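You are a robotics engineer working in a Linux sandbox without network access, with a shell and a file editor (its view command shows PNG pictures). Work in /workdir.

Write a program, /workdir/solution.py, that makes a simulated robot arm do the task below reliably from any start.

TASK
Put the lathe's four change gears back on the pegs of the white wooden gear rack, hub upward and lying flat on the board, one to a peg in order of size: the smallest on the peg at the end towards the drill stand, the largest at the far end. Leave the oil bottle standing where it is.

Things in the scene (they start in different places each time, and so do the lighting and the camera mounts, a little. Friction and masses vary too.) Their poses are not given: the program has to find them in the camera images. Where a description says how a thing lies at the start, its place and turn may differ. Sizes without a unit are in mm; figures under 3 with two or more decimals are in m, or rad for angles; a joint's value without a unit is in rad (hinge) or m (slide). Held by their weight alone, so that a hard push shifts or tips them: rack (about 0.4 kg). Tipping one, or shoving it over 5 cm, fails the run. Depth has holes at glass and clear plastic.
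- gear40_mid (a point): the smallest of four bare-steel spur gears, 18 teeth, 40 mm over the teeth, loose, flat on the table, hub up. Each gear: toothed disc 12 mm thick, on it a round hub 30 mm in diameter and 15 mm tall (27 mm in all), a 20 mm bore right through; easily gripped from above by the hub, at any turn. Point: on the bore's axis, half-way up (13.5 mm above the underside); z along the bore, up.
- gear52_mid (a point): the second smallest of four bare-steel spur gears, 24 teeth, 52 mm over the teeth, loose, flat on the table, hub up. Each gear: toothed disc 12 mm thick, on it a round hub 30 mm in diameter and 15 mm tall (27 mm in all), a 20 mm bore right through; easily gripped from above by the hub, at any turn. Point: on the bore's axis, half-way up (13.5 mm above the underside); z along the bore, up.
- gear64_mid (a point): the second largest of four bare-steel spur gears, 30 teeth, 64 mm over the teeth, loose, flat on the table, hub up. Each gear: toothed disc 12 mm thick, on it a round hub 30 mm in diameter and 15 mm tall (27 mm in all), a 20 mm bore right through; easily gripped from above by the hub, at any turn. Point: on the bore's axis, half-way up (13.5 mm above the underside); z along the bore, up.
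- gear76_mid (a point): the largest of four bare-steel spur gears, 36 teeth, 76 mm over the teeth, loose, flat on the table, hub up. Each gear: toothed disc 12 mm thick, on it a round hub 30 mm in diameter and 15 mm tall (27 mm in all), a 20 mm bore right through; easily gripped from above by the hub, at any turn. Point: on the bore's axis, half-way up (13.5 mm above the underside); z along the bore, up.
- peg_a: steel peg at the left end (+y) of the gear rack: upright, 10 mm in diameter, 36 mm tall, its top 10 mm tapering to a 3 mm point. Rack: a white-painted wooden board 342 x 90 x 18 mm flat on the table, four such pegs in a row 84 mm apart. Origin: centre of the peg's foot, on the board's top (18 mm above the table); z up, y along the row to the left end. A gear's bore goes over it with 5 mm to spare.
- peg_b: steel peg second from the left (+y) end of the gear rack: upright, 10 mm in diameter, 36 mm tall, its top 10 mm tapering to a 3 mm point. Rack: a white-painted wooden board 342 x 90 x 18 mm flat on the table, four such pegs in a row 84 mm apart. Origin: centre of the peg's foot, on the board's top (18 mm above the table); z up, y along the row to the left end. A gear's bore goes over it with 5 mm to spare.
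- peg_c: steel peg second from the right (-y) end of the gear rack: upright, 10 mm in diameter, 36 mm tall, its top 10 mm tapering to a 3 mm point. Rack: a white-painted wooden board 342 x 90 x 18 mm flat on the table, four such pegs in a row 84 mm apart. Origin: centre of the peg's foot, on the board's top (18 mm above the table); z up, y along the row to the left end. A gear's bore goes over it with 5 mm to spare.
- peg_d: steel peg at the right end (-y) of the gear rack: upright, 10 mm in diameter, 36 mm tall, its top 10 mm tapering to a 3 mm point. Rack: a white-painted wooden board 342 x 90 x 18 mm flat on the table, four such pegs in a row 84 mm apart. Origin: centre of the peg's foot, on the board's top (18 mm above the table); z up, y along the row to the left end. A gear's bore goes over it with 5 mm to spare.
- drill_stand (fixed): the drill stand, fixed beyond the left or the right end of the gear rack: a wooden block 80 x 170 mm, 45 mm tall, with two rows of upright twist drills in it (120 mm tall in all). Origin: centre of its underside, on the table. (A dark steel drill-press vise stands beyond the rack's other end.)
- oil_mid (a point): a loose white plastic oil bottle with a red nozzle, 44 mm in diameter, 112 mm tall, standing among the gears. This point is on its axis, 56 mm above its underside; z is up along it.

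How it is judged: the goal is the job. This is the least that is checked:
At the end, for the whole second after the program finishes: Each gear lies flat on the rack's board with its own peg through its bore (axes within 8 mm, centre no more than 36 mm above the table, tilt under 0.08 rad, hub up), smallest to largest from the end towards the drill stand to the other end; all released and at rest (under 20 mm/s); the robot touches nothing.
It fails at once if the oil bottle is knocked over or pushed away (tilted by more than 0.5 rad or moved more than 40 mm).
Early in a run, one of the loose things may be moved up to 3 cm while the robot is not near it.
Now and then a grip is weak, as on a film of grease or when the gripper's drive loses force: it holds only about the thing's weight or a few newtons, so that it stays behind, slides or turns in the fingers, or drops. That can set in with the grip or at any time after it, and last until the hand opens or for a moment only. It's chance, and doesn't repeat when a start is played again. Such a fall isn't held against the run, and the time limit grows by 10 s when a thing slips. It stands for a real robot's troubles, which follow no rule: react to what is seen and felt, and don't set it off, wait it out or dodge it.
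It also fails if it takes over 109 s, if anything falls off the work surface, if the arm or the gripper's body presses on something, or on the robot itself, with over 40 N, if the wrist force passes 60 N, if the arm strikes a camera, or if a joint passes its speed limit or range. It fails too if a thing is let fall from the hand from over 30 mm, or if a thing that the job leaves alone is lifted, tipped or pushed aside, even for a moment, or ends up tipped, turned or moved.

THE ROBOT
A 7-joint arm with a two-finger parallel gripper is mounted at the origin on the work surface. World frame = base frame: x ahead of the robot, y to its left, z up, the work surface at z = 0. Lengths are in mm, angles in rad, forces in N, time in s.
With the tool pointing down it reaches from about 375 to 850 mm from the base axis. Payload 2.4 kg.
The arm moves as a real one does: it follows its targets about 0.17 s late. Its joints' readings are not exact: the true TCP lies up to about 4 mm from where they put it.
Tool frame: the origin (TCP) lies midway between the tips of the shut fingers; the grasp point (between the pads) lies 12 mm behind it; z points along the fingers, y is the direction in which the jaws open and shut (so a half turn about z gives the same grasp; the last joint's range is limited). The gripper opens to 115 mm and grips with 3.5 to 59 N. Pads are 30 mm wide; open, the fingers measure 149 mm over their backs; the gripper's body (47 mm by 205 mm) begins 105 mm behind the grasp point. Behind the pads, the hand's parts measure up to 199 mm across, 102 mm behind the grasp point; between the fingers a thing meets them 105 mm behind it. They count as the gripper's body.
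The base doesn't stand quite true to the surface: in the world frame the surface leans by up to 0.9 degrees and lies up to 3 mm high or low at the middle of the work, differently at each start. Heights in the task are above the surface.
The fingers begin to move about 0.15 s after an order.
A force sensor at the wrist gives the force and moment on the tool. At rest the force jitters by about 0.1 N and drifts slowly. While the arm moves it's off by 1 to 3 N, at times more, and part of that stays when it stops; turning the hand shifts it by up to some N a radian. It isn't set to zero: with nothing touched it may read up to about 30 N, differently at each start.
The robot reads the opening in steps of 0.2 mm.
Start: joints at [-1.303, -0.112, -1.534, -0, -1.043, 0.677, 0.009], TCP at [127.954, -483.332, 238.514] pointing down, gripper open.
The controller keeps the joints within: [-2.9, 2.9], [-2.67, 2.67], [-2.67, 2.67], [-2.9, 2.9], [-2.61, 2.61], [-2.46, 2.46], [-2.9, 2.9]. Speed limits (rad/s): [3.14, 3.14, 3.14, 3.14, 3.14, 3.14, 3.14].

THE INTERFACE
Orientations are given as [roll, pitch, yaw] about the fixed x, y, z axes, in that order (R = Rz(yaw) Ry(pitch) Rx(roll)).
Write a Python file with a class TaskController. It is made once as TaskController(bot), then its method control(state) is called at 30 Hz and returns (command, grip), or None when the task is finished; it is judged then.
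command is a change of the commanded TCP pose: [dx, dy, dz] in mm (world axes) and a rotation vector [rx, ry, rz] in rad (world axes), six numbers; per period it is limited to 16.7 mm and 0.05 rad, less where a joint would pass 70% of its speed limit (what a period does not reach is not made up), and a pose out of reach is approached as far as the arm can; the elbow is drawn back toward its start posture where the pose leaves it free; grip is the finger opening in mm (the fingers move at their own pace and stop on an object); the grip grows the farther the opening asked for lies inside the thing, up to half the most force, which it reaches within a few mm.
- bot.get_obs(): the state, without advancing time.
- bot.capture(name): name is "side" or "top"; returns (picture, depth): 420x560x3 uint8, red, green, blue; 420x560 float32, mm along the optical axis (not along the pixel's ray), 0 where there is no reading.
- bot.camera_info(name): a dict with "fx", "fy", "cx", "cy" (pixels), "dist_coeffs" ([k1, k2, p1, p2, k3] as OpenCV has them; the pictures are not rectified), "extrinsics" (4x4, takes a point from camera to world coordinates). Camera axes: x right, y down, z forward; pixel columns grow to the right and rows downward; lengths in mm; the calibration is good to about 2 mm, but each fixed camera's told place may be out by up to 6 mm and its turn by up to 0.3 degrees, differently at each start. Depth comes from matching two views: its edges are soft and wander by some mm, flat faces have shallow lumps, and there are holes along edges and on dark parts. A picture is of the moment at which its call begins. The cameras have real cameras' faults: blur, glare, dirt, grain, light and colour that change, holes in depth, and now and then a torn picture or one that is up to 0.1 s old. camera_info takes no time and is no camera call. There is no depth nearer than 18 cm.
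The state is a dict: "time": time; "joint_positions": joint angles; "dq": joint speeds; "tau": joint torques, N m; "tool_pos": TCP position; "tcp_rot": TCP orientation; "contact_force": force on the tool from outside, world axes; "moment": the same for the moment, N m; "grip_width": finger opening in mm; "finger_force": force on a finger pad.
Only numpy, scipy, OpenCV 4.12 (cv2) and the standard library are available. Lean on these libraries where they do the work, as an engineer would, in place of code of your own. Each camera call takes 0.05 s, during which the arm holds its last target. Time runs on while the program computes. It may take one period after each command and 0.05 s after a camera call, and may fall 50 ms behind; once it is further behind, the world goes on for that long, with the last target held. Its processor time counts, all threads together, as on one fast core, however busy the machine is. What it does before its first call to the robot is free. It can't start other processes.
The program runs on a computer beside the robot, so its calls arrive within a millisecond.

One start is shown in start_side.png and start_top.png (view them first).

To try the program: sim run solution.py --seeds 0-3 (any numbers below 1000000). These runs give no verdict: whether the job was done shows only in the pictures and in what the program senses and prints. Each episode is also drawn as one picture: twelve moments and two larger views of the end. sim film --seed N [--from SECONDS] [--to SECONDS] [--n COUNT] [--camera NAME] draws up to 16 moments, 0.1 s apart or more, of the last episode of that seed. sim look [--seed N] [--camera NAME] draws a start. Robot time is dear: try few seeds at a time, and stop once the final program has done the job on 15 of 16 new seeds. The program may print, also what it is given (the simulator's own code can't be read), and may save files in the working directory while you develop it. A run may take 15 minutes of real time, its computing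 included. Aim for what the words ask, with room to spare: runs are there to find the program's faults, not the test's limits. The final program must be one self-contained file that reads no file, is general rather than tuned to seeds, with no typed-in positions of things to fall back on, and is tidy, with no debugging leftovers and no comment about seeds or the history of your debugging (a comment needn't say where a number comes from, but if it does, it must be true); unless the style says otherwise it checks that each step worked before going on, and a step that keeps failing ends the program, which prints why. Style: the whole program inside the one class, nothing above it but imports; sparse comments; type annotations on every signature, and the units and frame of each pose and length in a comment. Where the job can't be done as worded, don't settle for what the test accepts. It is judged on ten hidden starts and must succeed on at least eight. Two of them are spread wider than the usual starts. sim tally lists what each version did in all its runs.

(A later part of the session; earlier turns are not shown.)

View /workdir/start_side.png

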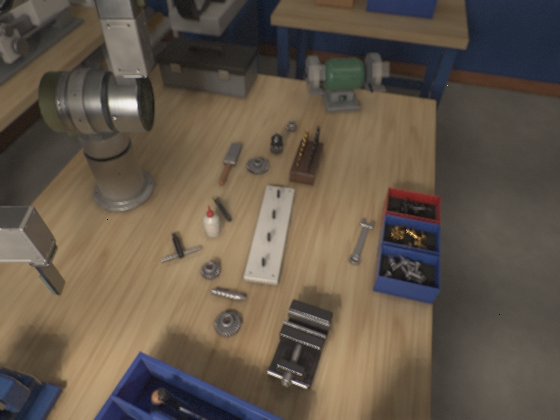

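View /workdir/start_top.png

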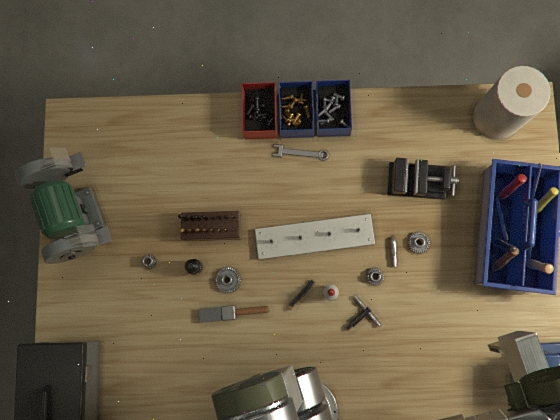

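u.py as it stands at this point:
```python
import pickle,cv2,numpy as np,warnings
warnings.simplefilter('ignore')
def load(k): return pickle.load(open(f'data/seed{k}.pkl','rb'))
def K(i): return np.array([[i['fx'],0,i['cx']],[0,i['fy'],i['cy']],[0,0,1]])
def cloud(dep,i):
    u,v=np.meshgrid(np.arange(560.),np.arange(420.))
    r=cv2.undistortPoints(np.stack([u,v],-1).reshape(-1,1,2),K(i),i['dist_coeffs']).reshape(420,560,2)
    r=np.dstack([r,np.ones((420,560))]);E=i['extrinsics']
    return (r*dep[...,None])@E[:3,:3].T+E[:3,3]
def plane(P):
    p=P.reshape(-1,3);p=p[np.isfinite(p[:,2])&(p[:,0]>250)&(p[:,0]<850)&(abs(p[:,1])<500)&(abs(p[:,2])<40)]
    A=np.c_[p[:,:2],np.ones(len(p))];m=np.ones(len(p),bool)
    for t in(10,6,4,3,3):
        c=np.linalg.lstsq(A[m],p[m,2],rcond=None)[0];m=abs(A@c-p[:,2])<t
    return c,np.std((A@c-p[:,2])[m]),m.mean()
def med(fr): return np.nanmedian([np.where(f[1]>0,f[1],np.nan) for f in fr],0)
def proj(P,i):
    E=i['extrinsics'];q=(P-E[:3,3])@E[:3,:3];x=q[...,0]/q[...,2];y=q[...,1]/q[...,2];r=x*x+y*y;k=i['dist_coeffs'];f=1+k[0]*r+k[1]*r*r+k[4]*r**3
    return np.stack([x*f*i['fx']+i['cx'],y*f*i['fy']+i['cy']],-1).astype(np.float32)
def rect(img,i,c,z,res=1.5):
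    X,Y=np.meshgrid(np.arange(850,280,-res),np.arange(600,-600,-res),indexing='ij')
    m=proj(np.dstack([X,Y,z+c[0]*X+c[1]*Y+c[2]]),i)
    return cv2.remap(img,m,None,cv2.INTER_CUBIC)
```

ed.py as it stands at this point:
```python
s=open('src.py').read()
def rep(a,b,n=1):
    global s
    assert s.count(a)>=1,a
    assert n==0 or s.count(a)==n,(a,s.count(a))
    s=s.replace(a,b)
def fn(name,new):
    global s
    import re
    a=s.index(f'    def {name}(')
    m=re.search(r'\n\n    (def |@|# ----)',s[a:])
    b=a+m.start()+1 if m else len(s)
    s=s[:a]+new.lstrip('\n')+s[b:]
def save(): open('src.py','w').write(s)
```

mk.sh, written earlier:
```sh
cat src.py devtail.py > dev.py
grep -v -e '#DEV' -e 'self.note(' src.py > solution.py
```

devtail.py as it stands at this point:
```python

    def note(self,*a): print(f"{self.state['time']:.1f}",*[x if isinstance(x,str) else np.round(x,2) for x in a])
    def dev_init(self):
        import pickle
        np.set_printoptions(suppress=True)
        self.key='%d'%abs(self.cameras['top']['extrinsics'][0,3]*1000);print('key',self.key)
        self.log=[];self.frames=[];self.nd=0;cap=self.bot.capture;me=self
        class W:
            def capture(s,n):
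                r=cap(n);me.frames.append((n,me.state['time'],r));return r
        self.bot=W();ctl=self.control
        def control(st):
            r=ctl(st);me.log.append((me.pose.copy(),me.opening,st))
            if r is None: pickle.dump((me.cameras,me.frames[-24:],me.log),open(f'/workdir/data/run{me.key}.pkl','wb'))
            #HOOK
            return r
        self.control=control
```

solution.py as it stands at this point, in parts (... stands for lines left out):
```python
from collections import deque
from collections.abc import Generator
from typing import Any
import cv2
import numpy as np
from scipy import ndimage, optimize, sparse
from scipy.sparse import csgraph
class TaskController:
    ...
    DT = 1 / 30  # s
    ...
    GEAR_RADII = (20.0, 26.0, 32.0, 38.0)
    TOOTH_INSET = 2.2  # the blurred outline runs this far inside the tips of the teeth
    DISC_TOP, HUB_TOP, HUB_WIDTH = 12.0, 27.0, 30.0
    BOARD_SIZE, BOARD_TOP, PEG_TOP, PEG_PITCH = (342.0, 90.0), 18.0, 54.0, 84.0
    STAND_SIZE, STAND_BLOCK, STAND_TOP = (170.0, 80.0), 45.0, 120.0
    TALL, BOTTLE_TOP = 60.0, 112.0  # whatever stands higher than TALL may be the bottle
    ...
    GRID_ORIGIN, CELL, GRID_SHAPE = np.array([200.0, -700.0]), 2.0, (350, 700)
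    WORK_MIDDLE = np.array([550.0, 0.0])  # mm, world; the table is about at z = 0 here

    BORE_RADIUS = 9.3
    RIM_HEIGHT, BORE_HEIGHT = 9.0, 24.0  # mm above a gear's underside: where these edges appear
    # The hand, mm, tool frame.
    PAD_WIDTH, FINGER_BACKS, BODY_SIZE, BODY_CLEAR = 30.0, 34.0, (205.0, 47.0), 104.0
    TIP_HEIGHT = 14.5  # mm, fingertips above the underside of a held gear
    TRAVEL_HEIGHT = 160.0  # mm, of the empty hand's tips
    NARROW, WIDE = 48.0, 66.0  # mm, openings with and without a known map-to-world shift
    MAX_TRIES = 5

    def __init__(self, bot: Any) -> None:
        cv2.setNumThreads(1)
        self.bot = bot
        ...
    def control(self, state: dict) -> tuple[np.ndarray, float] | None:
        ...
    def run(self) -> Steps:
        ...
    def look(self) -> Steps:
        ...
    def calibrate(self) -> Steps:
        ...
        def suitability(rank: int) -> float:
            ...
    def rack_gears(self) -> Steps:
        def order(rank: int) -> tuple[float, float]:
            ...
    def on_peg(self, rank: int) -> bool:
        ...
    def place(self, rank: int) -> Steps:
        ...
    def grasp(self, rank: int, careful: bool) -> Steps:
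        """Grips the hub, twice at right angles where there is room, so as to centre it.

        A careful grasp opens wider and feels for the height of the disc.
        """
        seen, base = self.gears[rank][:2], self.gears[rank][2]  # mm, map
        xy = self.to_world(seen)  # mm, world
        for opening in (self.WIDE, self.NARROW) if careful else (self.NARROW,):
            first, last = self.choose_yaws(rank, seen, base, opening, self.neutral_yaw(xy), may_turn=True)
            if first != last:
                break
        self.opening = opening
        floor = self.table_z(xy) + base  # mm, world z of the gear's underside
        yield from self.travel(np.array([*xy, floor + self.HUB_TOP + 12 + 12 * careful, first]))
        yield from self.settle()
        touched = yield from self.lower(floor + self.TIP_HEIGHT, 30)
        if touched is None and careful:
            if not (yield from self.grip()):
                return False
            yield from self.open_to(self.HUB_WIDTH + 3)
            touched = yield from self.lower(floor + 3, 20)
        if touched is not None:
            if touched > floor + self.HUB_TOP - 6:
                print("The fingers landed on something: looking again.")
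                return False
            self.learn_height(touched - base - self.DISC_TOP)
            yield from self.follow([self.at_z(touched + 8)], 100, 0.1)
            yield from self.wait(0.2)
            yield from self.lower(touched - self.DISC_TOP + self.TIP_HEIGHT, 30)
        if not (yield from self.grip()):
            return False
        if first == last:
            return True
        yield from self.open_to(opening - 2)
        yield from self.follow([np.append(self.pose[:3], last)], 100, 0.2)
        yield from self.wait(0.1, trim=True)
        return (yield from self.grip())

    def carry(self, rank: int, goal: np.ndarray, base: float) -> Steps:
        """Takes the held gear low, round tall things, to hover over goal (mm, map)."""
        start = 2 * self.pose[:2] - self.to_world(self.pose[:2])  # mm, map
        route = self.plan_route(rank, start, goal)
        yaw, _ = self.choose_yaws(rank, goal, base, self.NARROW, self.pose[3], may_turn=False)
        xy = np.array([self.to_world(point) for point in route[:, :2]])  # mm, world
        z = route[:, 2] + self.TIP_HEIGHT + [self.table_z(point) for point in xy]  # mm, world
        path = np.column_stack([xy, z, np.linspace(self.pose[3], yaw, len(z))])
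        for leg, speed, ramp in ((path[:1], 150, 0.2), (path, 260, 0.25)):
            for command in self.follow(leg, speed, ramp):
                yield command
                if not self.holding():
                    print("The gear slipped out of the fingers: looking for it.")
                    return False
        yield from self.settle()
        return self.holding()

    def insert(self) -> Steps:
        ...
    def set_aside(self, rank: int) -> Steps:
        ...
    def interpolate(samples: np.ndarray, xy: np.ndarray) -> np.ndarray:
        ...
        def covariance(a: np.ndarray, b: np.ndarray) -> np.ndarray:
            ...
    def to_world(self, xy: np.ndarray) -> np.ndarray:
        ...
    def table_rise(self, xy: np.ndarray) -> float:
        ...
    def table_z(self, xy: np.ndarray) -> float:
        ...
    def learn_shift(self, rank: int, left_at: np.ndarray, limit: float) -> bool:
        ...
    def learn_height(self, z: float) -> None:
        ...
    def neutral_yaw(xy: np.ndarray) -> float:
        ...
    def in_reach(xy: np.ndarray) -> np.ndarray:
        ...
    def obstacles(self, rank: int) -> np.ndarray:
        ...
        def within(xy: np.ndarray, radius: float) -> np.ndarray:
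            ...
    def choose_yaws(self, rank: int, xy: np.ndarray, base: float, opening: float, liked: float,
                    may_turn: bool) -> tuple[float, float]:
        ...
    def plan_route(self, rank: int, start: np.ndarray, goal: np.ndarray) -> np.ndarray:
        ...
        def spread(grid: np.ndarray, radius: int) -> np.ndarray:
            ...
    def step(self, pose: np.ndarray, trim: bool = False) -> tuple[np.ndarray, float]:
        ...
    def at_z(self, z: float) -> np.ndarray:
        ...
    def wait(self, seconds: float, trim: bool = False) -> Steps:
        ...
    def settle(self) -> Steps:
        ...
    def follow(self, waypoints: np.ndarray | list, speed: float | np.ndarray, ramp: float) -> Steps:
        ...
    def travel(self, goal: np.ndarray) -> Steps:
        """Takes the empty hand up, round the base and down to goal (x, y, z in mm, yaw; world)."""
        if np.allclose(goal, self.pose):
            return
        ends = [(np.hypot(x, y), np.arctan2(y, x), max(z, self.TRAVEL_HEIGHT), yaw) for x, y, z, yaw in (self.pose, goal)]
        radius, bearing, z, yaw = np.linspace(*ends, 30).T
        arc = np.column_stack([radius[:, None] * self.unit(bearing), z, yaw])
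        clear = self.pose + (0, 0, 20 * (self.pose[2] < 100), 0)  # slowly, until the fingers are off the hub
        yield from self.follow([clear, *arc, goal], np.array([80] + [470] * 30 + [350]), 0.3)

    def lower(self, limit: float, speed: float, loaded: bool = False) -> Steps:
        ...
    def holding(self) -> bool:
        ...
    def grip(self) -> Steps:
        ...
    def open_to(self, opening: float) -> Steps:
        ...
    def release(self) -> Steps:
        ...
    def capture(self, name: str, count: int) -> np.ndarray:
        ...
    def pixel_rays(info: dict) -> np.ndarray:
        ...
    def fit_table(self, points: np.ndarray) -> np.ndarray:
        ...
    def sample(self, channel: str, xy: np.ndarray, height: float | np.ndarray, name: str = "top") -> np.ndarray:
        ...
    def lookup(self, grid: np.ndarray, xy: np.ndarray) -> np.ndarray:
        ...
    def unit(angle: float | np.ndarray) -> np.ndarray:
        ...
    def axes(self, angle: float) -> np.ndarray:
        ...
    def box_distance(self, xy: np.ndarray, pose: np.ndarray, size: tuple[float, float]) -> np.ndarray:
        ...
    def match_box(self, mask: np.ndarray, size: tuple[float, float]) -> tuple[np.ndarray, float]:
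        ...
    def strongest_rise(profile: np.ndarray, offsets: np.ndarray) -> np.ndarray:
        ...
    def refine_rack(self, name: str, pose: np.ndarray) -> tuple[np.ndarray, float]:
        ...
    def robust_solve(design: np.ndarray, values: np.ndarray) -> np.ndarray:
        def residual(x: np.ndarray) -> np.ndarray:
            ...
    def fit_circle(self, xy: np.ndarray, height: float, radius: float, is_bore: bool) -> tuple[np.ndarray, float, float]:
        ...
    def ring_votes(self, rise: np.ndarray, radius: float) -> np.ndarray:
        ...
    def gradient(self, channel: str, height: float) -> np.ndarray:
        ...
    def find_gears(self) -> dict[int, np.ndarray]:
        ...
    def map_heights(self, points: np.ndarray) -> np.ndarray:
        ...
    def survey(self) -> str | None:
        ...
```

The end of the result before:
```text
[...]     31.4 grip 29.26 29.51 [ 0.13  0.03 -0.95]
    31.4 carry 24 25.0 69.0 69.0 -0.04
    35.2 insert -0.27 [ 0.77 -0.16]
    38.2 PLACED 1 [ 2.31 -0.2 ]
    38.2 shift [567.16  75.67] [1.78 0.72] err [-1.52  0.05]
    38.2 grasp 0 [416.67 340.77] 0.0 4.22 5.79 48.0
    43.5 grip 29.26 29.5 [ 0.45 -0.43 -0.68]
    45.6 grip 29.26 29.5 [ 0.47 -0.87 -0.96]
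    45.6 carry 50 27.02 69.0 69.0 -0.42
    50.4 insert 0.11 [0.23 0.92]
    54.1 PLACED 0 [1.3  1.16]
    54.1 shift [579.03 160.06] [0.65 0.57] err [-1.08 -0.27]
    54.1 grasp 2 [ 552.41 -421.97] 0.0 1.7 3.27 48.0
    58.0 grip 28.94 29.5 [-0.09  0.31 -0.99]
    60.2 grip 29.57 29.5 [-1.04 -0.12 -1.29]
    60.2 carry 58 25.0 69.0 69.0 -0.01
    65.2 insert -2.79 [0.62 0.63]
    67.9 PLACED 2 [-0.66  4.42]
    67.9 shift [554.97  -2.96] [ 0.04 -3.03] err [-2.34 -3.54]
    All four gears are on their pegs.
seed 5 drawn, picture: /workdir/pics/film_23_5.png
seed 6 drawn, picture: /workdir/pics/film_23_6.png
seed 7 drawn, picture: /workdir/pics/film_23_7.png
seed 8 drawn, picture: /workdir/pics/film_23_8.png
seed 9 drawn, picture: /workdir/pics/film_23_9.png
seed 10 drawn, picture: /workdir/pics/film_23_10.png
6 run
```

```bash
cd /workdir; cat > lg.py <<'E'
from u import *
import sys
np.set_printoptions(precision=1,suppress=True,linewidth=200)
cams,fr,log=pickle.load(open(f'data/run{sys.argv[1]}.pkl','rb'))
for p,o,s in log[::int(sys.argv[4])]:
    if float(sys.argv[2])<s['time']<float(sys.argv[3]): print(round(s['time'],2),p,s['tool_pos']-p[:3],s['contact_force'],(s['moment']*1000).round(),o,round(s['grip_width'],1),round(s['finger_force'],1))
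E
python3 lg.py 363013 29.6 34.6 3; echo;  python3 lg.py 362112 57 61 4; grep -A75 'seed 6: ran' o.txt | grep -e ' rack' -e found
```

View /workdir/pics/film_23_6.png

```text
29.64 [416.6 185.3  40.3   2.8] [-1.7 -2.3  2.9] [-4.3 10.1 -0.8] [360. 115. 377.] 48.0 48.0 0.0
29.74 [416.6 185.3  40.3   2.8] [ 0.3 -1.   1.1] [-4.5  9.6  0.4] [369.  76. 379.] 48.0 48.0 0.0
29.84 [416.6 185.3  40.3   2.8] [ 1.2 -0.3  1. ] [-4.4  9.9  1. ] [365.  86. 386.] 48.0 48.0 0.0
29.94 [416.6 185.3  37.3   2.8] [ 0.8 -0.2  3.4] [-4.8 10.1  0.9] [361.  95. 388.] 48.0 48.0 0.0
30.04 [416.6 185.3  34.3   2.8] [0.8 0.1 5. ] [-4.3 10.4  1. ] [376.  76. 389.] 48.0 48.0 0.0
30.14 [416.6 185.3  31.3   2.8] [-0.1 -0.1  4.9] [-4.5  9.6  0.9] [362.  97. 377.] 48.0 48.0 0.0
30.24 [416.6 185.3  28.3   2.8] [-0.6 -0.2  4.6] [-4.8 10.3  1.2] [361. 105. 374.] 48.0 48.0 0.0
30.34 [416.6 185.3  25.3   2.8] [-0.6 -0.2  4.6] [-4.5  9.9  1.4] [357.  96. 372.] 48.0 48.0 0.0
30.44 [416.6 185.3  22.3   2.8] [-0.5 -0.2  4.6] [-5.1  9.8  0.7] [371.  96. 384.] 48.0 48.0 0.0
30.54 [416.6 185.3  19.3   2.8] [-0.4 -0.1  4.7] [-4.7  9.4  1. ] [359.  94. 386.] 48.0 48.0 0.0
30.64 [416.6 185.3  16.3   2.8] [-0.3 -0.1  4.8] [-4.7  9.7  0.7] [363.  97. 377.] 48.0 48.0 0.0
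30.74 [416.6 185.3  15.8   2.8] [-0.2 -0.   2.4] [-4.2  9.8  0.5] [363.  83. 377.] 48.0 48.0 0.0
30.84 [416.6 185.3  15.8   2.8] [-0.5 -0.2 -0.1] [-4.  10.   0.2] [366.  92. 381.] 48.0 48.0 0.0
30.94 [416.6 185.3  15.8   2.8] [ 0.   0.  -0.4] [-3.8  9.9  1.4] [374.  44. 380.] 14.0 48.0 0.0
31.04 [416.6 185.3  15.8   2.8] [ 0.1  0.3 -0.5] [-4.7 10.5  2.3] [624.  98. 378.] 14.0 47.5 0.7
31.14 [416.6 185.3  15.8   2.8] [ 0.4  0.2 -0.5] [-4.7  9.6  1.5] [530.  69. 372.] 14.0 38.5 0.6
31.24 [416.6 185.3  15.8   2.8] [ 0.6  0.5 -0.5] [-4.4  9.9  1.4] [488.  24. 388.] 14.0 29.4 29.5
31.34 [416.6 185.3  15.8   2.8] [ 0.7  0.5 -0.5] [-4.6 10.6  2. ] [512.  74. 390.] 46.0 29.4 29.5
31.44 [416.6 185.3  15.8   2.8] [ 0.6  0.5 -0.5] [-4.7 10.6  2.9] [513.  84. 388.] 46.0 29.4 29.6
31.54 [416.6 185.3  15.8   2.8] [-0.  -0.9 -0.5] [-6.   5.1  3.9] [-335.  291.  392.] 46.0 35.3 1.4
31.64 [416.6 185.3  15.8   2.8] [ 0.4  0.3 -0.5] [-5.   9.7  4.3] [274. 169. 382.] 46.0 44.2 1.8
31.74 [416.6 185.3  15.8   2.8] [ 0.1 -0.3 -0.5] [-5.2  7.1  5.9] [-138.  273.  389.] 46.0 45.8 2.7
31.84 [416.6 185.3  15.8   2.9] [ 0.6 -0.3 -0.5] [-3.9  7.1  4.3] [-60. -20. 351.] 46.0 46.0 1.8
31.94 [416.6 185.3  15.8   3.1] [ 1.4  0.5 -0.5] [-4.3  9.9  1.9] [ 329. -199.  327.] 46.0 46.0 0.7
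32.04 [416.6 185.3  15.8   3.2] [ 1.6  0.7 -0.5] [-3.  10.9  3.6] [ 499. -224.  314.] 46.0 46.0 1.1
32.14 [416.6 185.3  15.8   3.4] [ 1.8  0.8 -0.5] [-2.7 10.7  3.3] [ 585. -198.  287.] 46.0 46.0 1.2
32.24 [416.6 185.3  15.8   3.5] [ 1.9  1.  -0.4] [-3.3  9.8  3.2] [ 655. -168.  257.] 46.0 46.0 1.3
32.34 [416.6 185.3  15.8   3.6] [ 1.9  1.1 -0.4] [-3.9  9.7  5.3] [ 731. -113.  240.] 46.0 46.0 1.5
32.44 [416.6 185.3  15.8   3.8] [ 1.9  1.2 -0.4] [-4.2 11.1  4.5] [795. -60. 188.] 46.0 46.0 1.7
32.54 [416.6 185.3  15.8   3.9] [ 1.9  1.2 -0.3] [-3.8 10.5  4.5] [838.  15. 145.] 46.0 46.0 1.9
32.64 [416.6 185.3  15.8   4.1] [ 1.8  1.2 -0.3] [-3.2 12.1  4.2] [883.  96. 102.] 46.0 46.0 2.1
32.74 [416.6 185.3  15.8   4.2] [ 1.7  1.3 -0.3] [-5.  11.4  4.9] [912. 182.  40.] 46.0 46.0 2.3
32.84 [416.6 185.3  15.8   4.3] [ 1.6  1.2 -0.3] [-5.  12.7  6.4] [903. 281.  -2.] 46.0 46.0 2.5
32.94 [416.6 185.3  15.8   4.3] [ 1.5  1.2 -0.3] [-4.5 11.3  5.5] [852. 367. -42.] 46.0 46.0 2.7
33.04 [416.6 185.3  15.8   4.3] [ 1.4  1.1 -0.3] [-5.  11.2  7. ] [831. 419. -68.] 46.0 46.0 2.8
33.14 [416.6 185.3  15.8   4.3] [ 1.4  1.1 -0.3] [-5.  10.8  7.1] [ 837.  448. -110.] 14.0 46.0 3.2
33.24 [416.6 185.3  15.8   4.3] [ 1.2  1.2 -0.3] [-5.7 11.2  8.2] [ 922.  622. -107.] 14.0 45.5 3.4
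33.34 [416.6 185.3  15.8   4.3] [-0.6  1.  -0.5] [-9.5 11.3 12.8] [ 977. 1508.  -73.] 14.0 36.6 5.9
33.44 [416.6 185.3  15.8   4.3] [ 0.5  0.5 -0.5] [-6.2  8.7 11.8] [522. 867.  16.] 14.0 28.6 30.6
33.54 [416.6 185.3  20.8   4.3] [ 0.5  0.5 -5.5] [-5.7  8.8 10.8] [477. 824. -17.] 14.0 28.6 30.2
33.64 [416.6 185.3  32.5   4.3] [  0.5   0.5 -17.1] [-5.3  8.8  9.8] [488. 678. -15.] 14.0 28.6 29.9
33.74 [416.6 185.3  40.    4.3] [ -2.1  -0.6 -24. ] [-2.7 10.2 -6.6] [ 589. -172.  -11.] 14.0 28.5 29.2
33.84 [417.4 184.7  40.8   4.3] [ -8.8  -2.7 -16. ] [-6.9  7.8 -3.7] [229. 599. -41.] 14.0 28.5 29.3
33.94 [425.9 181.3  40.8   4.3] [-8.4  4.7 -4.9] [-2.3 10.  -1.6] [ 524. -132.  -17.] 14.0 28.5 29.5
34.04 [442.7 180.1  41.6   4.3] [-24.    5.8  -2.1] [-5.7 10.9 -4.4] [673. 301. -34.] 14.0 28.5 29.5
34.14 [465.2 182.1  44.3   4.3] [-39.6  -0.1  -3. ] [-6.5  8.3 -4. ] [292. 400. -29.] 14.0 28.5 29.3
34.24 [486.1 191.6  47.1   4.3] [-42.7 -10.4  -4.6] [-4.8  7.4 -5. ] [302. 214. -19.] 14.0 28.5 29.4
34.34 [506.  205.4  48.    4.3] [-41.7 -20.7  -3.3] [-4.2  7.6 -4.5] [303. 126. -14.] 14.0 28.5 29.4
34.44 [524.4 223.7  47.8   4.3] [-39.4 -30.4  -1. ] [-4.6  9.5 -4.4] [483. 221. -14.] 14.0 28.5 29.4
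34.54 [542.7 242.1  47.6   4.3] [-37.1 -37.3  -0.4] [-3.4  9.2 -4.5] [246.  58. -11.] 14.0 28.5 29.4

57.02 [ 552.4 -422.    21.5    1.7] [-0.4  1.   4.7] [ 2.8 12.8  6.9] [-378. -179.  428.] 48.0 48.0 0.0
57.16 [ 552.4 -422.    17.5    1.7] [-0.3  0.9  4.4] [ 2.2 12.9  7.8] [-387. -186.  435.] 48.0 48.0 0.0
57.29 [ 552.4 -422.    13.5    1.7] [-0.   0.7  4.5] [ 3.  12.8  7.3] [-386. -192.  426.] 48.0 48.0 0.0
57.42 [ 552.4 -422.    11.     1.7] [0.1 0.6 3.1] [ 2.8 12.2  7.5] [-384. -175.  422.] 48.0 48.0 0.0
57.56 [ 552.4 -422.    11.     1.7] [-0.1  0.7 -0.4] [ 3.  12.5  7.7] [-380. -177.  424.] 48.0 48.0 0.0
57.69 [ 552.4 -422.    11.     1.7] [ 0.1  0.6 -1. ] [ 2.6 12.4  7.6] [-384. -190.  428.] 14.0 48.0 0.0
57.83 [ 552.4 -422.    11.     1.7] [ 0.1  0.4 -1. ] [ 2.5 12.8  7.3] [-378. -167.  423.] 14.0 42.1 0.0
57.96 [ 552.4 -422.    11.     1.7] [-0.1  0.3 -1. ] [ 2.2 12.9  7.8] [-225. -164.  423.] 14.0 28.9 29.5
58.09 [ 552.4 -422.    11.     1.7] [-0.1  0.3 -1. ] [ 2.2 13.3  9.3] [-206.  -54.  435.] 46.0 28.9 29.5
58.23 [ 552.4 -422.    11.     1.7] [ 0.3 -0.1 -1.1] [ 2.4 12.   7. ] [-394. -177.  429.] 46.0 31.6 0.0
58.36 [ 552.4 -422.    11.     1.7] [ 0.7 -0.1 -1.4] [ 2.  12.6  9. ] [-258. -286.  416.] 46.0 44.0 1.0
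58.49 [ 552.4 -422.    11.     1.8] [ 0.2 -0.5 -1.5] [ 2.6 12.   8.9] [-368. -334.  427.] 46.0 46.0 1.0
58.62 [ 552.4 -422.    11.     2. ] [-0.5 -0.1 -1.6] [ 3.3 14.1  9.8] [ -89. -243.  382.] 46.0 46.0 1.8
58.76 [ 552.4 -422.    11.     2.1] [-0.9  0.1 -1.7] [ 2.3 13.4  9.7] [-114. -103.  409.] 46.0 46.0 1.3
58.89 [ 552.4 -422.    11.     2.3] [-1.1  0.2 -1.7] [ 1.3 13.2  8.8] [-114.  -64.  420.] 46.0 46.0 0.9
59.02 [ 552.4 -422.    11.     2.5] [-1.2  0.2 -1.7] [ 1.4 13.3  7.9] [-153.  -27.  426.] 46.0 46.0 0.8
59.16 [ 552.4 -422.    11.     2.7] [-1.3  0.2 -1.7] [ 2.2 12.8  7.9] [-166.  -24.  390.] 46.0 46.0 0.7
59.29 [ 552.4 -422.    11.     2.9] [-1.4  0.1 -1.7] [ 1.9 12.7  8. ] [-183.  -32.  376.] 46.0 46.0 0.7
59.42 [ 552.4 -422.    11.     3.1] [-1.2 -0.  -1.8] [ 1.5 11.8  9.9] [-196. -146.  303.] 46.0 46.0 1.1
59.56 [ 552.4 -422.    11.     3.2] [-1.1 -0.  -1.8] [ 3.5 12.3  9.8] [-146. -147.  243.] 46.0 46.0 1.0
59.69 [ 552.4 -422.    11.     3.3] [-1.1 -0.  -1.8] [ 2.8 11.9  9. ] [-85. -99. 179.] 46.0 46.0 1.1
59.83 [ 552.4 -422.    11.     3.3] [-1.  -0.1 -1.8] [ 2.6 12.1  9.3] [ -85. -143.  140.] 14.0 46.0 1.1
59.96 [ 552.4 -422.    11.     3.3] [-1.   0.1 -1.7] [ 3.  11.9  7.8] [   4. -162.  155.] 14.0 45.5 0.5
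60.09 [ 552.4 -422.    11.     3.3] [-0.9 -0.2 -1.4] [1.6 9.8 6.3] [-383.  -55.  151.] 14.0 32.6 1.1
60.23 [ 552.4 -422.    13.5    3.3] [-0.9 -0.  -3.8] [ 2.2 12.   6.5] [-38. -24. 158.] 14.0 29.6 29.5
60.36 [ 552.4 -422.    27.7    3.3] [ -1.    0.  -17.9] [ 3.2 12.   3.8] [-30. -96. 153.] 14.0 29.6 29.5
60.49 [ 552.4 -422.    36.     3.3] [ -2.9   1.5 -21.5] [ 1.7 12.9  2.4] [ 46.  -4. 164.] 14.0 29.6 29.5
60.62 [ 556.6 -414.8   36.     3.3] [-3.2 -8.6 -5. ] [ 3.2 10.7  5.7] [ -54. -172.  157.] 14.0 29.6 29.5
60.76 [ 566.7 -392.7   36.1    3.3] [-13.5 -29.9  -0.1] [ 0.3 10.7  4.1] [-173.  131.  155.] 14.0 29.6 29.5
60.89 [ 572.4 -360.4   36.3    3.3] [-11.  -46.5   0.8] [ 3.2 10.3  4.1] [-195. -127.  173.] 14.0 29.6 29.5
    0.1 rack [599.78  60.28   1.75] 1.0
    0.1 found 0:[ 475.4 -166.2    0. ] 1:[ 484.1 -306.1    0. ] 2:[487.2 282.6   0. ] 3:[412.2 181.3   0. ]
    12.0 rack [599.79  60.36   1.75] 1.0
    12.0 found 0:[ 459.  -175.5    0. ] 1:[ 484.4 -307.1    0. ] 2:[487.3 282.5   0. ] 3:[412.2 181.2   0. ]
    26.5 rack [599.81  60.32   1.75] 1.0
    26.5 found 0:[ 458.9 -175.5    0. ] 1:[591.8 101.3  18. ] 2:[487.2 282.5   0. ] 3:[412.  181.3   0. ]
    45.8 rack [599.28  59.57   1.74] 1.0
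    45.8 found 0:[ 458.8 -175.5    0. ] 1:[592.  100.8  18. ] 2:[487.3 282.5   0. ] 3:[617.1 -65.7  18. ]
    61.5 rack [599.24  59.48   1.74] 0.99
    61.5 found 0:[ 458.9 -175.5    0. ] 1:[592.  100.9  18. ] 2:[604.2  14.5  18. ] 3:[617.  -65.7  18. ]
    76.5 rack [599.23  59.52   1.74] 1.0
    76.5 found 0:[578.  186.3  18. ] 1:[592.  100.9  18. ] 2:[604.2  14.6  18. ] 3:[617.  -65.7  18. ]
    0.1 rack [642.38   9.79   1.54] 1.0
    0.1 found 0:[532.9 177.3   0. ] 1:[348.4 331.6   0. ] 2:[ 622.1 -320.3    0. ] 3:[ 423.8 -143.3    0. ]
```

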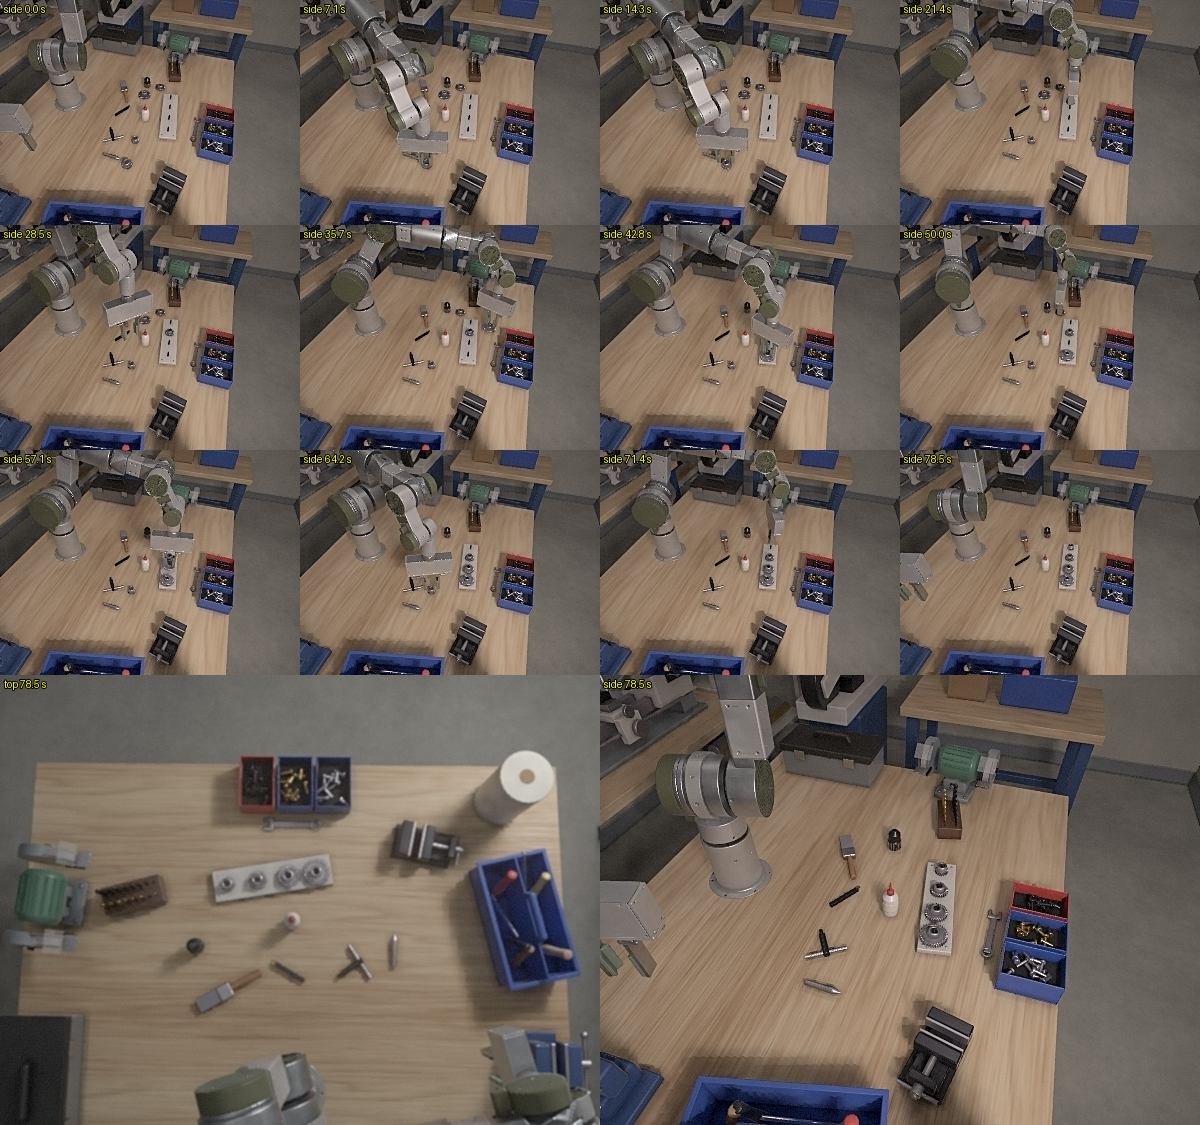

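```bash
cd /workdir; python3 - <<'E'
from ed import *
a=s.index("        touched = yield from self.lower(floor + self.TIP_HEIGHT, 30)");b=s.index("    def carry(")
rep(s[a:b],'''        touched = yield from self.lower(floor + self.TURN_HEIGHT, 30)
        if touched is not None and touched > floor + self.HUB_TOP - 5:
            print("The fingers landed on something: looking again.")
            return False
        if (careful or first != last) and not (yield from self.grip()):
            return False
        if careful:
            yield from self.open_to(self.HUB_WIDTH + 3)
            touched = touched or (yield from self.lower(floor + 3, 20))
        if touched is not None:
            self.note('disc', touched - floor)
            floor = touched - self.DISC_TOP
            self.learn_height(floor - base)
            yield from self.follow([self.at_z(floor + self.TURN_HEIGHT)], 100, 0.1)
            yield from self.wait(0.1)
        if first != last:
            yield from self.open_to(opening - 2)
            yield from self.follow([np.append(self.pose[:3], last)], 100, 0.2)
        yield from self.lower(floor + self.TIP_HEIGHT, 25)
        return (yield from self.grip())

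''')
rep("    TIP_HEIGHT = 14.5  # mm, fingertips above the underside of a held gear\n","    TIP_HEIGHT, TURN_HEIGHT = 15.5, 20.0  # mm, fingertips above a gear's underside: holding it, turning round it\n")
rep("(path[:1], 150, 0.2)","(path[:1], 70, 0.3)")
rep("np.array([80] + [470]","np.array([55] + [470]")
save()
E
sh mk.sh
cat > mkdrop.sh <<'E'
python3 - <<'P'
s=open('dev.py').read()
s=s.replace("            #HOOK\n","""            if r is not None and me.armed and me.holding() and np.linalg.norm(st['tool_pos'][:2]-me.to_world(me.goal))<me.armed:
                print('DROP at',st['time'],me.armed,st['tool_pos']);me.armed=0;me.force=5
            if r is not None and me.force: me.force-=1;r=(r[0],32)
""").replace("self.log=[];","""self.armed=0;self.force=0;self.nc=0;rng=np.random.default_rng(int(self.key));car=self.carry
        def carry(rank,goal,base):
            self.nc+=1;self.goal=goal;self.armed=rng.uniform(25,125) if self.nc in(1,3) and base else 0
            return (yield from car(rank,goal,base))
        self.carry=carry
        self.log=[];""")
open('drop.py','w').write(s)
P
E
sh mkdrop.sh;  sim run drop.py --seeds 11-14 > o.txt; grep -v -e yaws -e ' rack' -e shift o.txt
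```

```text
seed 11: ran (81.9 s, 1.87 s of it while the program computed)
  peaks (forces smoothed over 0.04 s; joint_speed as a share of its limit): {'wrist_N': 15.69, 'joint_speed': 0.45}
  printed:
    key 307427
    0.2 stand [626.   368.     1.83] 0.69
    0.2 side [ 7.17 -3.8   0.  ] 0.87
    0.2 found 0:[465.3 242.3   0. ] 1:[479.9 -46.6   0. ] 2:[518.7 117.5   0. ] 3:[ 464.3 -319.7    0. ]
    0.2 grasp 2 [522.32 115.59] 0.0 2.58 4.15 66.0
    6.0 grip 27.51 29.5 [ 0.2   0.35 -0.6 ]
    7.1 disc 8.23
    10.1 grip 28.46 29.5 [ 0.75 -0.27 -0.48]
    13.2 found 0:[471.  221.6   0. ] 1:[480.  -46.6   0. ] 2:[514.  113.4   0. ] 3:[ 464.4 -319.8    0. ]
    13.2 grasp 2 [523.01 115.28] 0.0 2.57 4.14 48.0
    17.8 grip 28.3 29.5 [-0.07  0.19 -0.85]
    20.2 grip 28.46 29.5 [ 0.02  0.13 -0.46]
    20.2 carry 23 25.0 69.0 69.0 -0.03
    DROP at 21.575 106.82947088879166 [553.33786649  24.0409738   63.43524392]
    25.2 found 0:[471.  221.5   0. ] 1:[480.  -46.7   0. ] 2:[540.7 -39.3   0. ] 3:[ 464.4 -319.8    0. ]
    25.2 grasp 0 [479.97 223.33] 0.0 2.8 4.37 48.0
    30.0 grip 28.3 29.5 [-0.02  0.03 -0.75]
    32.4 grip 28.62 29.5 [-0.15  0.16 -0.53]
    32.4 carry 23 25.0 69.0 69.0 0.01
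    36.6 insert -0.38 [ 1.23 -0.11]
    39.8 found 0:[641.5 120.2  18. ] 1:[480.  -46.6   0. ] 2:[540.8 -39.3   0. ] 3:[ 464.4 -319.8    0. ]
    39.8 PLACED 0 [ 1.23 -0.18]
    39.8 grasp 2 [549.73 -37.5 ] 0.0 3.07 3.07 48.0
    44.4 grip 28.3 29.5 [ 0.08  0.35 -0.68]
    45.3 disc 12.1
    46.2 grip 28.46 29.5 [ 0.78 -0.4   1.51]
    46.2 carry 11 53.0 69.0 69.0 -0.0
    DROP at 46.2417 87.01440788377457 [550.51261893 -37.89480234  13.5486267 ]
    50.2 insert 6.31 [0.81 0.67]
    53.1 found 0:[641.6 120.2  18. ] 1:[480.  -46.7   0. ] 2:[620.3 -46.   18. ] 3:[ 464.4 -319.8    0. ]
    53.1 PLACED 2 [1.1  0.37]
    53.1 grasp 1 [488.79 -44.64] 0.0 2.26 3.83 48.0
    57.2 grip 28.46 29.5 [ 0.02  0.71 -0.85]
    59.6 grip 28.78 29.5 [-0.39 -0.   -0.67]
    59.6 carry 21 41.22 69.0 69.0 0.02
    63.9 insert -0.75 [ 0.83 -0.29]
    66.9 found 0:[641.7 120.2  18. ] 1:[630.1  37.4  18. ] 2:[620.3 -46.   18. ] 3:[ 464.4 -319.8    0. ]
    66.9 PLACED 1 [0.44 0.46]
    66.9 grasp 3 [ 472.89 -317.83] 0.0 1.75 3.32 48.0
    70.7 grip 28.78 29.5 [ 0.06  0.03 -0.79]
    73.1 grip 29.41 29.5 [-0.   -0.12 -0.44]
    73.1 carry 25 25.0 69.0 69.0 0.0
    77.3 insert -0.27 [ 0.95 -0.03]
    80.0 found 0:[641.6 120.2  18. ] 1:[630.3  37.4  18. ] 2:[620.3 -46.   18. ] 3:[ 609.9 -130.4   18. ]
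    80.0 PLACED 3 [ 1.36 -0.73]
    All four gears are on their pegs.
seed 12: ran (72.51 s, 2.24 s of it while the program computed)
  peaks (forces smoothed over 0.04 s; joint_speed as a share of its limit): {'wrist_N': 15.29, 'joint_speed': 0.45}
  printed:
    key 313977
    0.2 stand [650.   374.     1.77] 0.83
    0.2 side [-8.65 -2.82  0.01] 0.92
    0.2 found 0:[ 381.9 -250.7    0. ] 1:[430.6 217.8   0. ] 2:[436.5  -0.2   0. ] 3:[391.1 419.4   0. ]
    0.2 grasp 3 [386.8  417.95] 0.0 3.18 4.75 66.0
    6.7 grip 28.46 29.5 [-0.16  0.49 -0.66]
    7.7 disc 11.76
    10.7 grip 28.78 29.51 [ 1.    0.38 -0.39]
    14.5 found 0:[ 381.8 -250.7    0. ] 1:[451.  226.6   0. ] 2:[436.6  -0.3   0. ] 3:[389.5 421.    0. ]
    14.5 grasp 3 [387.78 418.34] 0.0 3.18 4.75 48.0
    19.7 grip 28.3 29.5 [-0.23  0.16 -0.94]
    22.1 grip 28.46 29.5 [-0.21 -0.07 -0.48]
    22.1 carry 79 25.0 69.0 69.0 -0.01
    DROP at 25.3833 95.5852630107335 [515.5363066  -71.73957398  65.86106421]
    29.6 found 0:[ 381.9 -250.7    0. ] 1:[450.9 226.6   0. ] 2:[436.5  -0.2   0. ] 3:[537.3 -75.7   0. ]
    29.6 grasp 1 [449.17 223.91] 0.0 3.48 5.05 48.0
    34.4 grip 28.46 29.5 [-0.16  0.33 -0.7 ]
    36.9 grip 28.62 29.49 [ 0.21 -0.29 -0.52]
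    36.9 carry 29 55.59 69.0 69.0 -0.04
    41.6 insert -0.65 [ 0.41 -0.29]
    45.2 found 0:[ 381.8 -250.7    0. ] 1:[613.8 103.6  18. ] 2:[436.6  -0.2   0. ] 3:[537.4 -75.7   0. ]
    45.2 PLACED 1 [-1.14 -0.1 ]
    45.2 grasp 3 [537.07 -78.54] 0.0 3.13 3.13 48.0
    The fingers landed on something: looking again.
    51.4 found 0:[ 381.8 -250.7    0. ] 1:[613.9 103.6  18. ] 2:[436.5  -0.2   0. ] 3:[537.9 -75.8   0. ]
    51.4 grasp 3 [537.59 -78.61] 0.0 3.13 3.13 48.0
    The fingers landed on something: looking again.
    57.8 found 0:[ 381.8 -250.7    0. ] 1:[613.8 103.6  18. ] 2:[436.5  -0.2   0. ] 3:[537.8 -75.8   0. ]
    57.8 grasp 3 [537.48 -78.58] 0.0 3.13 3.13 48.0
    The fingers landed on something: looking again.
    64.2 found 0:[ 381.8 -250.6    0. ] 1:[613.9 103.6  18. ] 2:[436.6  -0.2   0. ] 3:[537.5 -75.6   0. ]
    64.2 grasp 3 [537.24 -78.44] 0.0 3.13 3.13 48.0
    The fingers landed on something: looking again.
    70.5 found 0:[ 381.8 -250.7    0. ] 1:[613.8 103.6  18. ] 2:[436.6  -0.2   0. ] 3:[537.6 -75.7   0. ]
    Stopped: the 76 mm gear is not on its peg after 5 tries
seed 13: ran (73.04 s, 2.14 s of it while the program computed)
  peaks (forces smoothed over 0.04 s; joint_speed as a share of its limit): {'wrist_N': 14.2, 'joint_speed': 0.45}
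  printed:
    key 357260
    0.2 stand [656.   314.     1.64] 0.8
    0.2 side [-9.71 -3.52  0.  ] 0.88
    0.2 found 0:[ 450.7 -111.7    0. ] 1:[ 602.1 -340.4    0. ] 2:[423.1 436.7   0. ] 3:[489.1 163.5   0. ]
    0.2 grasp 2 [418.2  434.96] 0.0 3.16 4.73 66.0
    7.0 grip 28.3 29.5 [ 0.14  0.29 -0.69]
    8.0 disc 10.93
    10.9 grip 28.94 29.5 [ 0.32  0.5  -0.28]
    14.8 found 0:[ 450.4 -111.7    0. ] 1:[ 602.  -340.4    0. ] 2:[423.2 435.3   0. ] 3:[503.6 143.    0. ]
    14.8 grasp 2 [418.52 435.44] 0.0 3.16 4.73 48.0
    20.0 grip 28.46 29.5 [-0.26 -0.11 -1.02]
    22.4 grip 28.94 29.5 [-0.29 -0.14 -0.34]
    22.4 carry 71 25.0 69.0 69.0 0.05
    DROP at 25.5417 110.09102025544328 [547.58649839  12.5802853   63.9758153 ]
    29.8 found 0:[ 450.3 -111.6    0. ] 1:[ 602.2 -340.5    0. ] 2:[572.8 -38.2   0. ] 3:[503.6 143.1   0. ]
    29.8 grasp 3 [498.91 143.17] 0.0 2.63 4.2 48.0
    34.4 grip 28.3 29.5 [-0.04  0.01 -0.76]
    36.9 grip 28.46 29.5 [ 0.21  0.06 -0.43]
    36.9 carry 35 25.0 69.0 69.0 0.05
    41.5 insert -0.8 [ 0.76 -0.49]
    44.6 found 0:[ 450.5 -111.5    0. ] 1:[ 602.1 -340.4    0. ] 2:[572.7 -38.3   0. ] 3:[ 640.2 -124.2   18. ]
    44.6 PLACED 3 [-1.25  1.  ]
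    44.6 grasp 2 [569.68 -39.49] 0.0 3.07 3.07 48.0
    The fingers landed on something: looking again.
    51.3 found 0:[ 450.7 -111.7    0. ] 1:[ 602.2 -340.5    0. ] 2:[572.2 -38.7   0. ] 3:[ 640.2 -124.2   18. ]
    51.3 grasp 2 [569.18 -39.86] 0.0 3.07 3.07 48.0
    The fingers landed on something: looking again.
    58.0 found 0:[ 450.7 -111.8    0. ] 1:[ 602.1 -340.5    0. ] 2:[571.5 -38.6   0. ] 3:[ 640.2 -124.2   18. ]
    58.0 grasp 2 [568.5  -39.79] 0.0 3.07 3.07 48.0
    The fingers landed on something: looking again.
    64.5 found 0:[ 450.4 -111.4    0. ] 1:[ 602.1 -340.6    0. ] 2:[571.5 -38.4   0. ] 3:[ 640.2 -124.1   18. ]
    64.5 grasp 2 [568.48 -39.63] 0.0 3.07 3.07 48.0
    The fingers landed on something: looking again.
    71.1 found 0:[ 450.5 -111.7    0. ] 1:[ 602.1 -340.4    0. ] 2:[571.5 -38.5   0. ] 3:[ 640.2 -124.1   18. ]
    Stopped: the 64 mm gear is not on its peg after 5 tries
seed 14: ran (77.58 s, 2.45 s of it while the program computed)
  peaks (forces smoothed over 0.04 s; joint_speed as a share of its limit): {'wrist_N': 21.01, 'joint_speed': 0.45}
  printed:
    key 330009
    0.2 stand [602.   302.     1.77] 0.81
    0.2 side [ 0.83 -8.19  0.  ] 0.98
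    0.2 found 0:[449.9 388.2   0. ] 1:[ 459.2 -465.8    0. ] 2:[332.4 268.5   0. ] 3:[ 419.2 -238.3    0. ]
    0.2 grasp 3 [ 419.66 -242.35] 0.0 1.84 3.41 66.0
    5.2 grip 28.14 29.49 [ 0.34 -0.09 -0.45]
    6.2 disc 11.11
    9.2 grip 28.62 29.5 [ 0.58 -0.28 -0.61]
    11.7 found 0:[450.  388.3   0. ] 1:[ 459.3 -465.8    0. ] 2:[332.4 268.5   0. ] 3:[ 415.8 -238.1    0. ]
    11.7 grasp 3 [ 420.21 -242.62] 0.0 1.84 3.41 48.0
    15.5 grip 28.3 29.5 [-0.02  0.13 -0.82]
    17.9 grip 28.62 29.5 [-0.16 -0.05 -0.49]
    17.9 carry 25 25.0 69.0 69.0 0.04
    DROP at 19.2 98.84273327374602 [ 505.24861215 -232.00482132   62.06842916]
    22.5 found 0:[450.1 388.3   0. ] 1:[ 459.3 -465.8    0. ] 2:[332.4 268.4   0. ] 3:[ 534.2 -246.1    0. ]
    22.5 grasp 3 [ 538.61 -250.61] 0.0 3.36 3.36 48.0
    The fingers landed on something: looking again.
    28.4 found 0:[450.  388.4   0. ] 1:[ 459.3 -465.8    0. ] 2:[332.4 268.4   0. ] 3:[ 534.2 -246.1    0. ]
    The calibration was not borne out: repeating it.
    28.4 grasp 0 [450.41 384.34] 0.0 2.28 3.85 66.0
    34.2 grip 28.3 29.5 [ 0.04  0.48 -0.66]
    35.2 disc 10.96
    38.1 grip 28.46 29.51 [ 0.89  0.   -0.25]
    41.9 found 0:[446.2 385.8   0. ] 1:[ 459.3 -465.8    0. ] 2:[332.5 268.3   0. ] 3:[ 534.2 -246.2    0. ]
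    41.9 grasp 0 [451.26 384.32] 0.0 2.41 3.99 48.0
    47.0 grip 28.62 29.5 [-0.24 -0.06 -0.96]
    49.4 grip 28.78 29.5 [-0.34 -0.13 -0.4 ]
    49.4 carry 59 25.0 69.0 69.0 -0.01
    55.0 insert -1.26 [0.4  0.75]
    57.9 found 0:[545.   29.6  18. ] 1:[ 459.3 -465.7    0. ] 2:[332.4 268.3   0. ] 3:[ 534.2 -246.2    0. ]
    57.9 PLACED 0 [1.51 2.  ]
    57.9 grasp 3 [ 537.44 -249.47] 0.0 3.36 3.36 48.0
    The fingers landed on something: looking again.
    63.8 found 0:[545.1  29.5  18. ] 1:[ 459.3 -465.8    0. ] 2:[332.5 268.3   0. ] 3:[ 534.1 -246.1    0. ]
    63.8 grasp 3 [ 537.38 -249.43] 0.0 3.36 3.36 48.0
    The fingers landed on something: looking again.
    69.7 found 0:[545.1  29.5  18. ] 1:[ 459.3 -465.8    0. ] 2:[332.4 268.4   0. ] 3:[ 534.1 -246.1    0. ]
    69.7 grasp 3 [ 537.37 -249.4 ] 0.0 3.36 3.36 48.0
    The fingers landed on something: looking again.
    75.6 found 0:[545.1  29.6  18. ] 1:[ 459.2 -465.8    0. ] 2:[332.5 268.4   0. ] 3:[ 534.1 -246.2    0. ]
    Stopped: the 76 mm gear is not on its peg after 5 tries
seed 11 drawn, picture: /workdir/pics/film_27_11.png
seed 12 drawn, picture: /workdir/pics/film_27_12.png
seed 13 drawn, picture: /workdir/pics/film_27_13.png
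seed 14 drawn, picture: /workdir/pics/film_27_14.png
4 run
```

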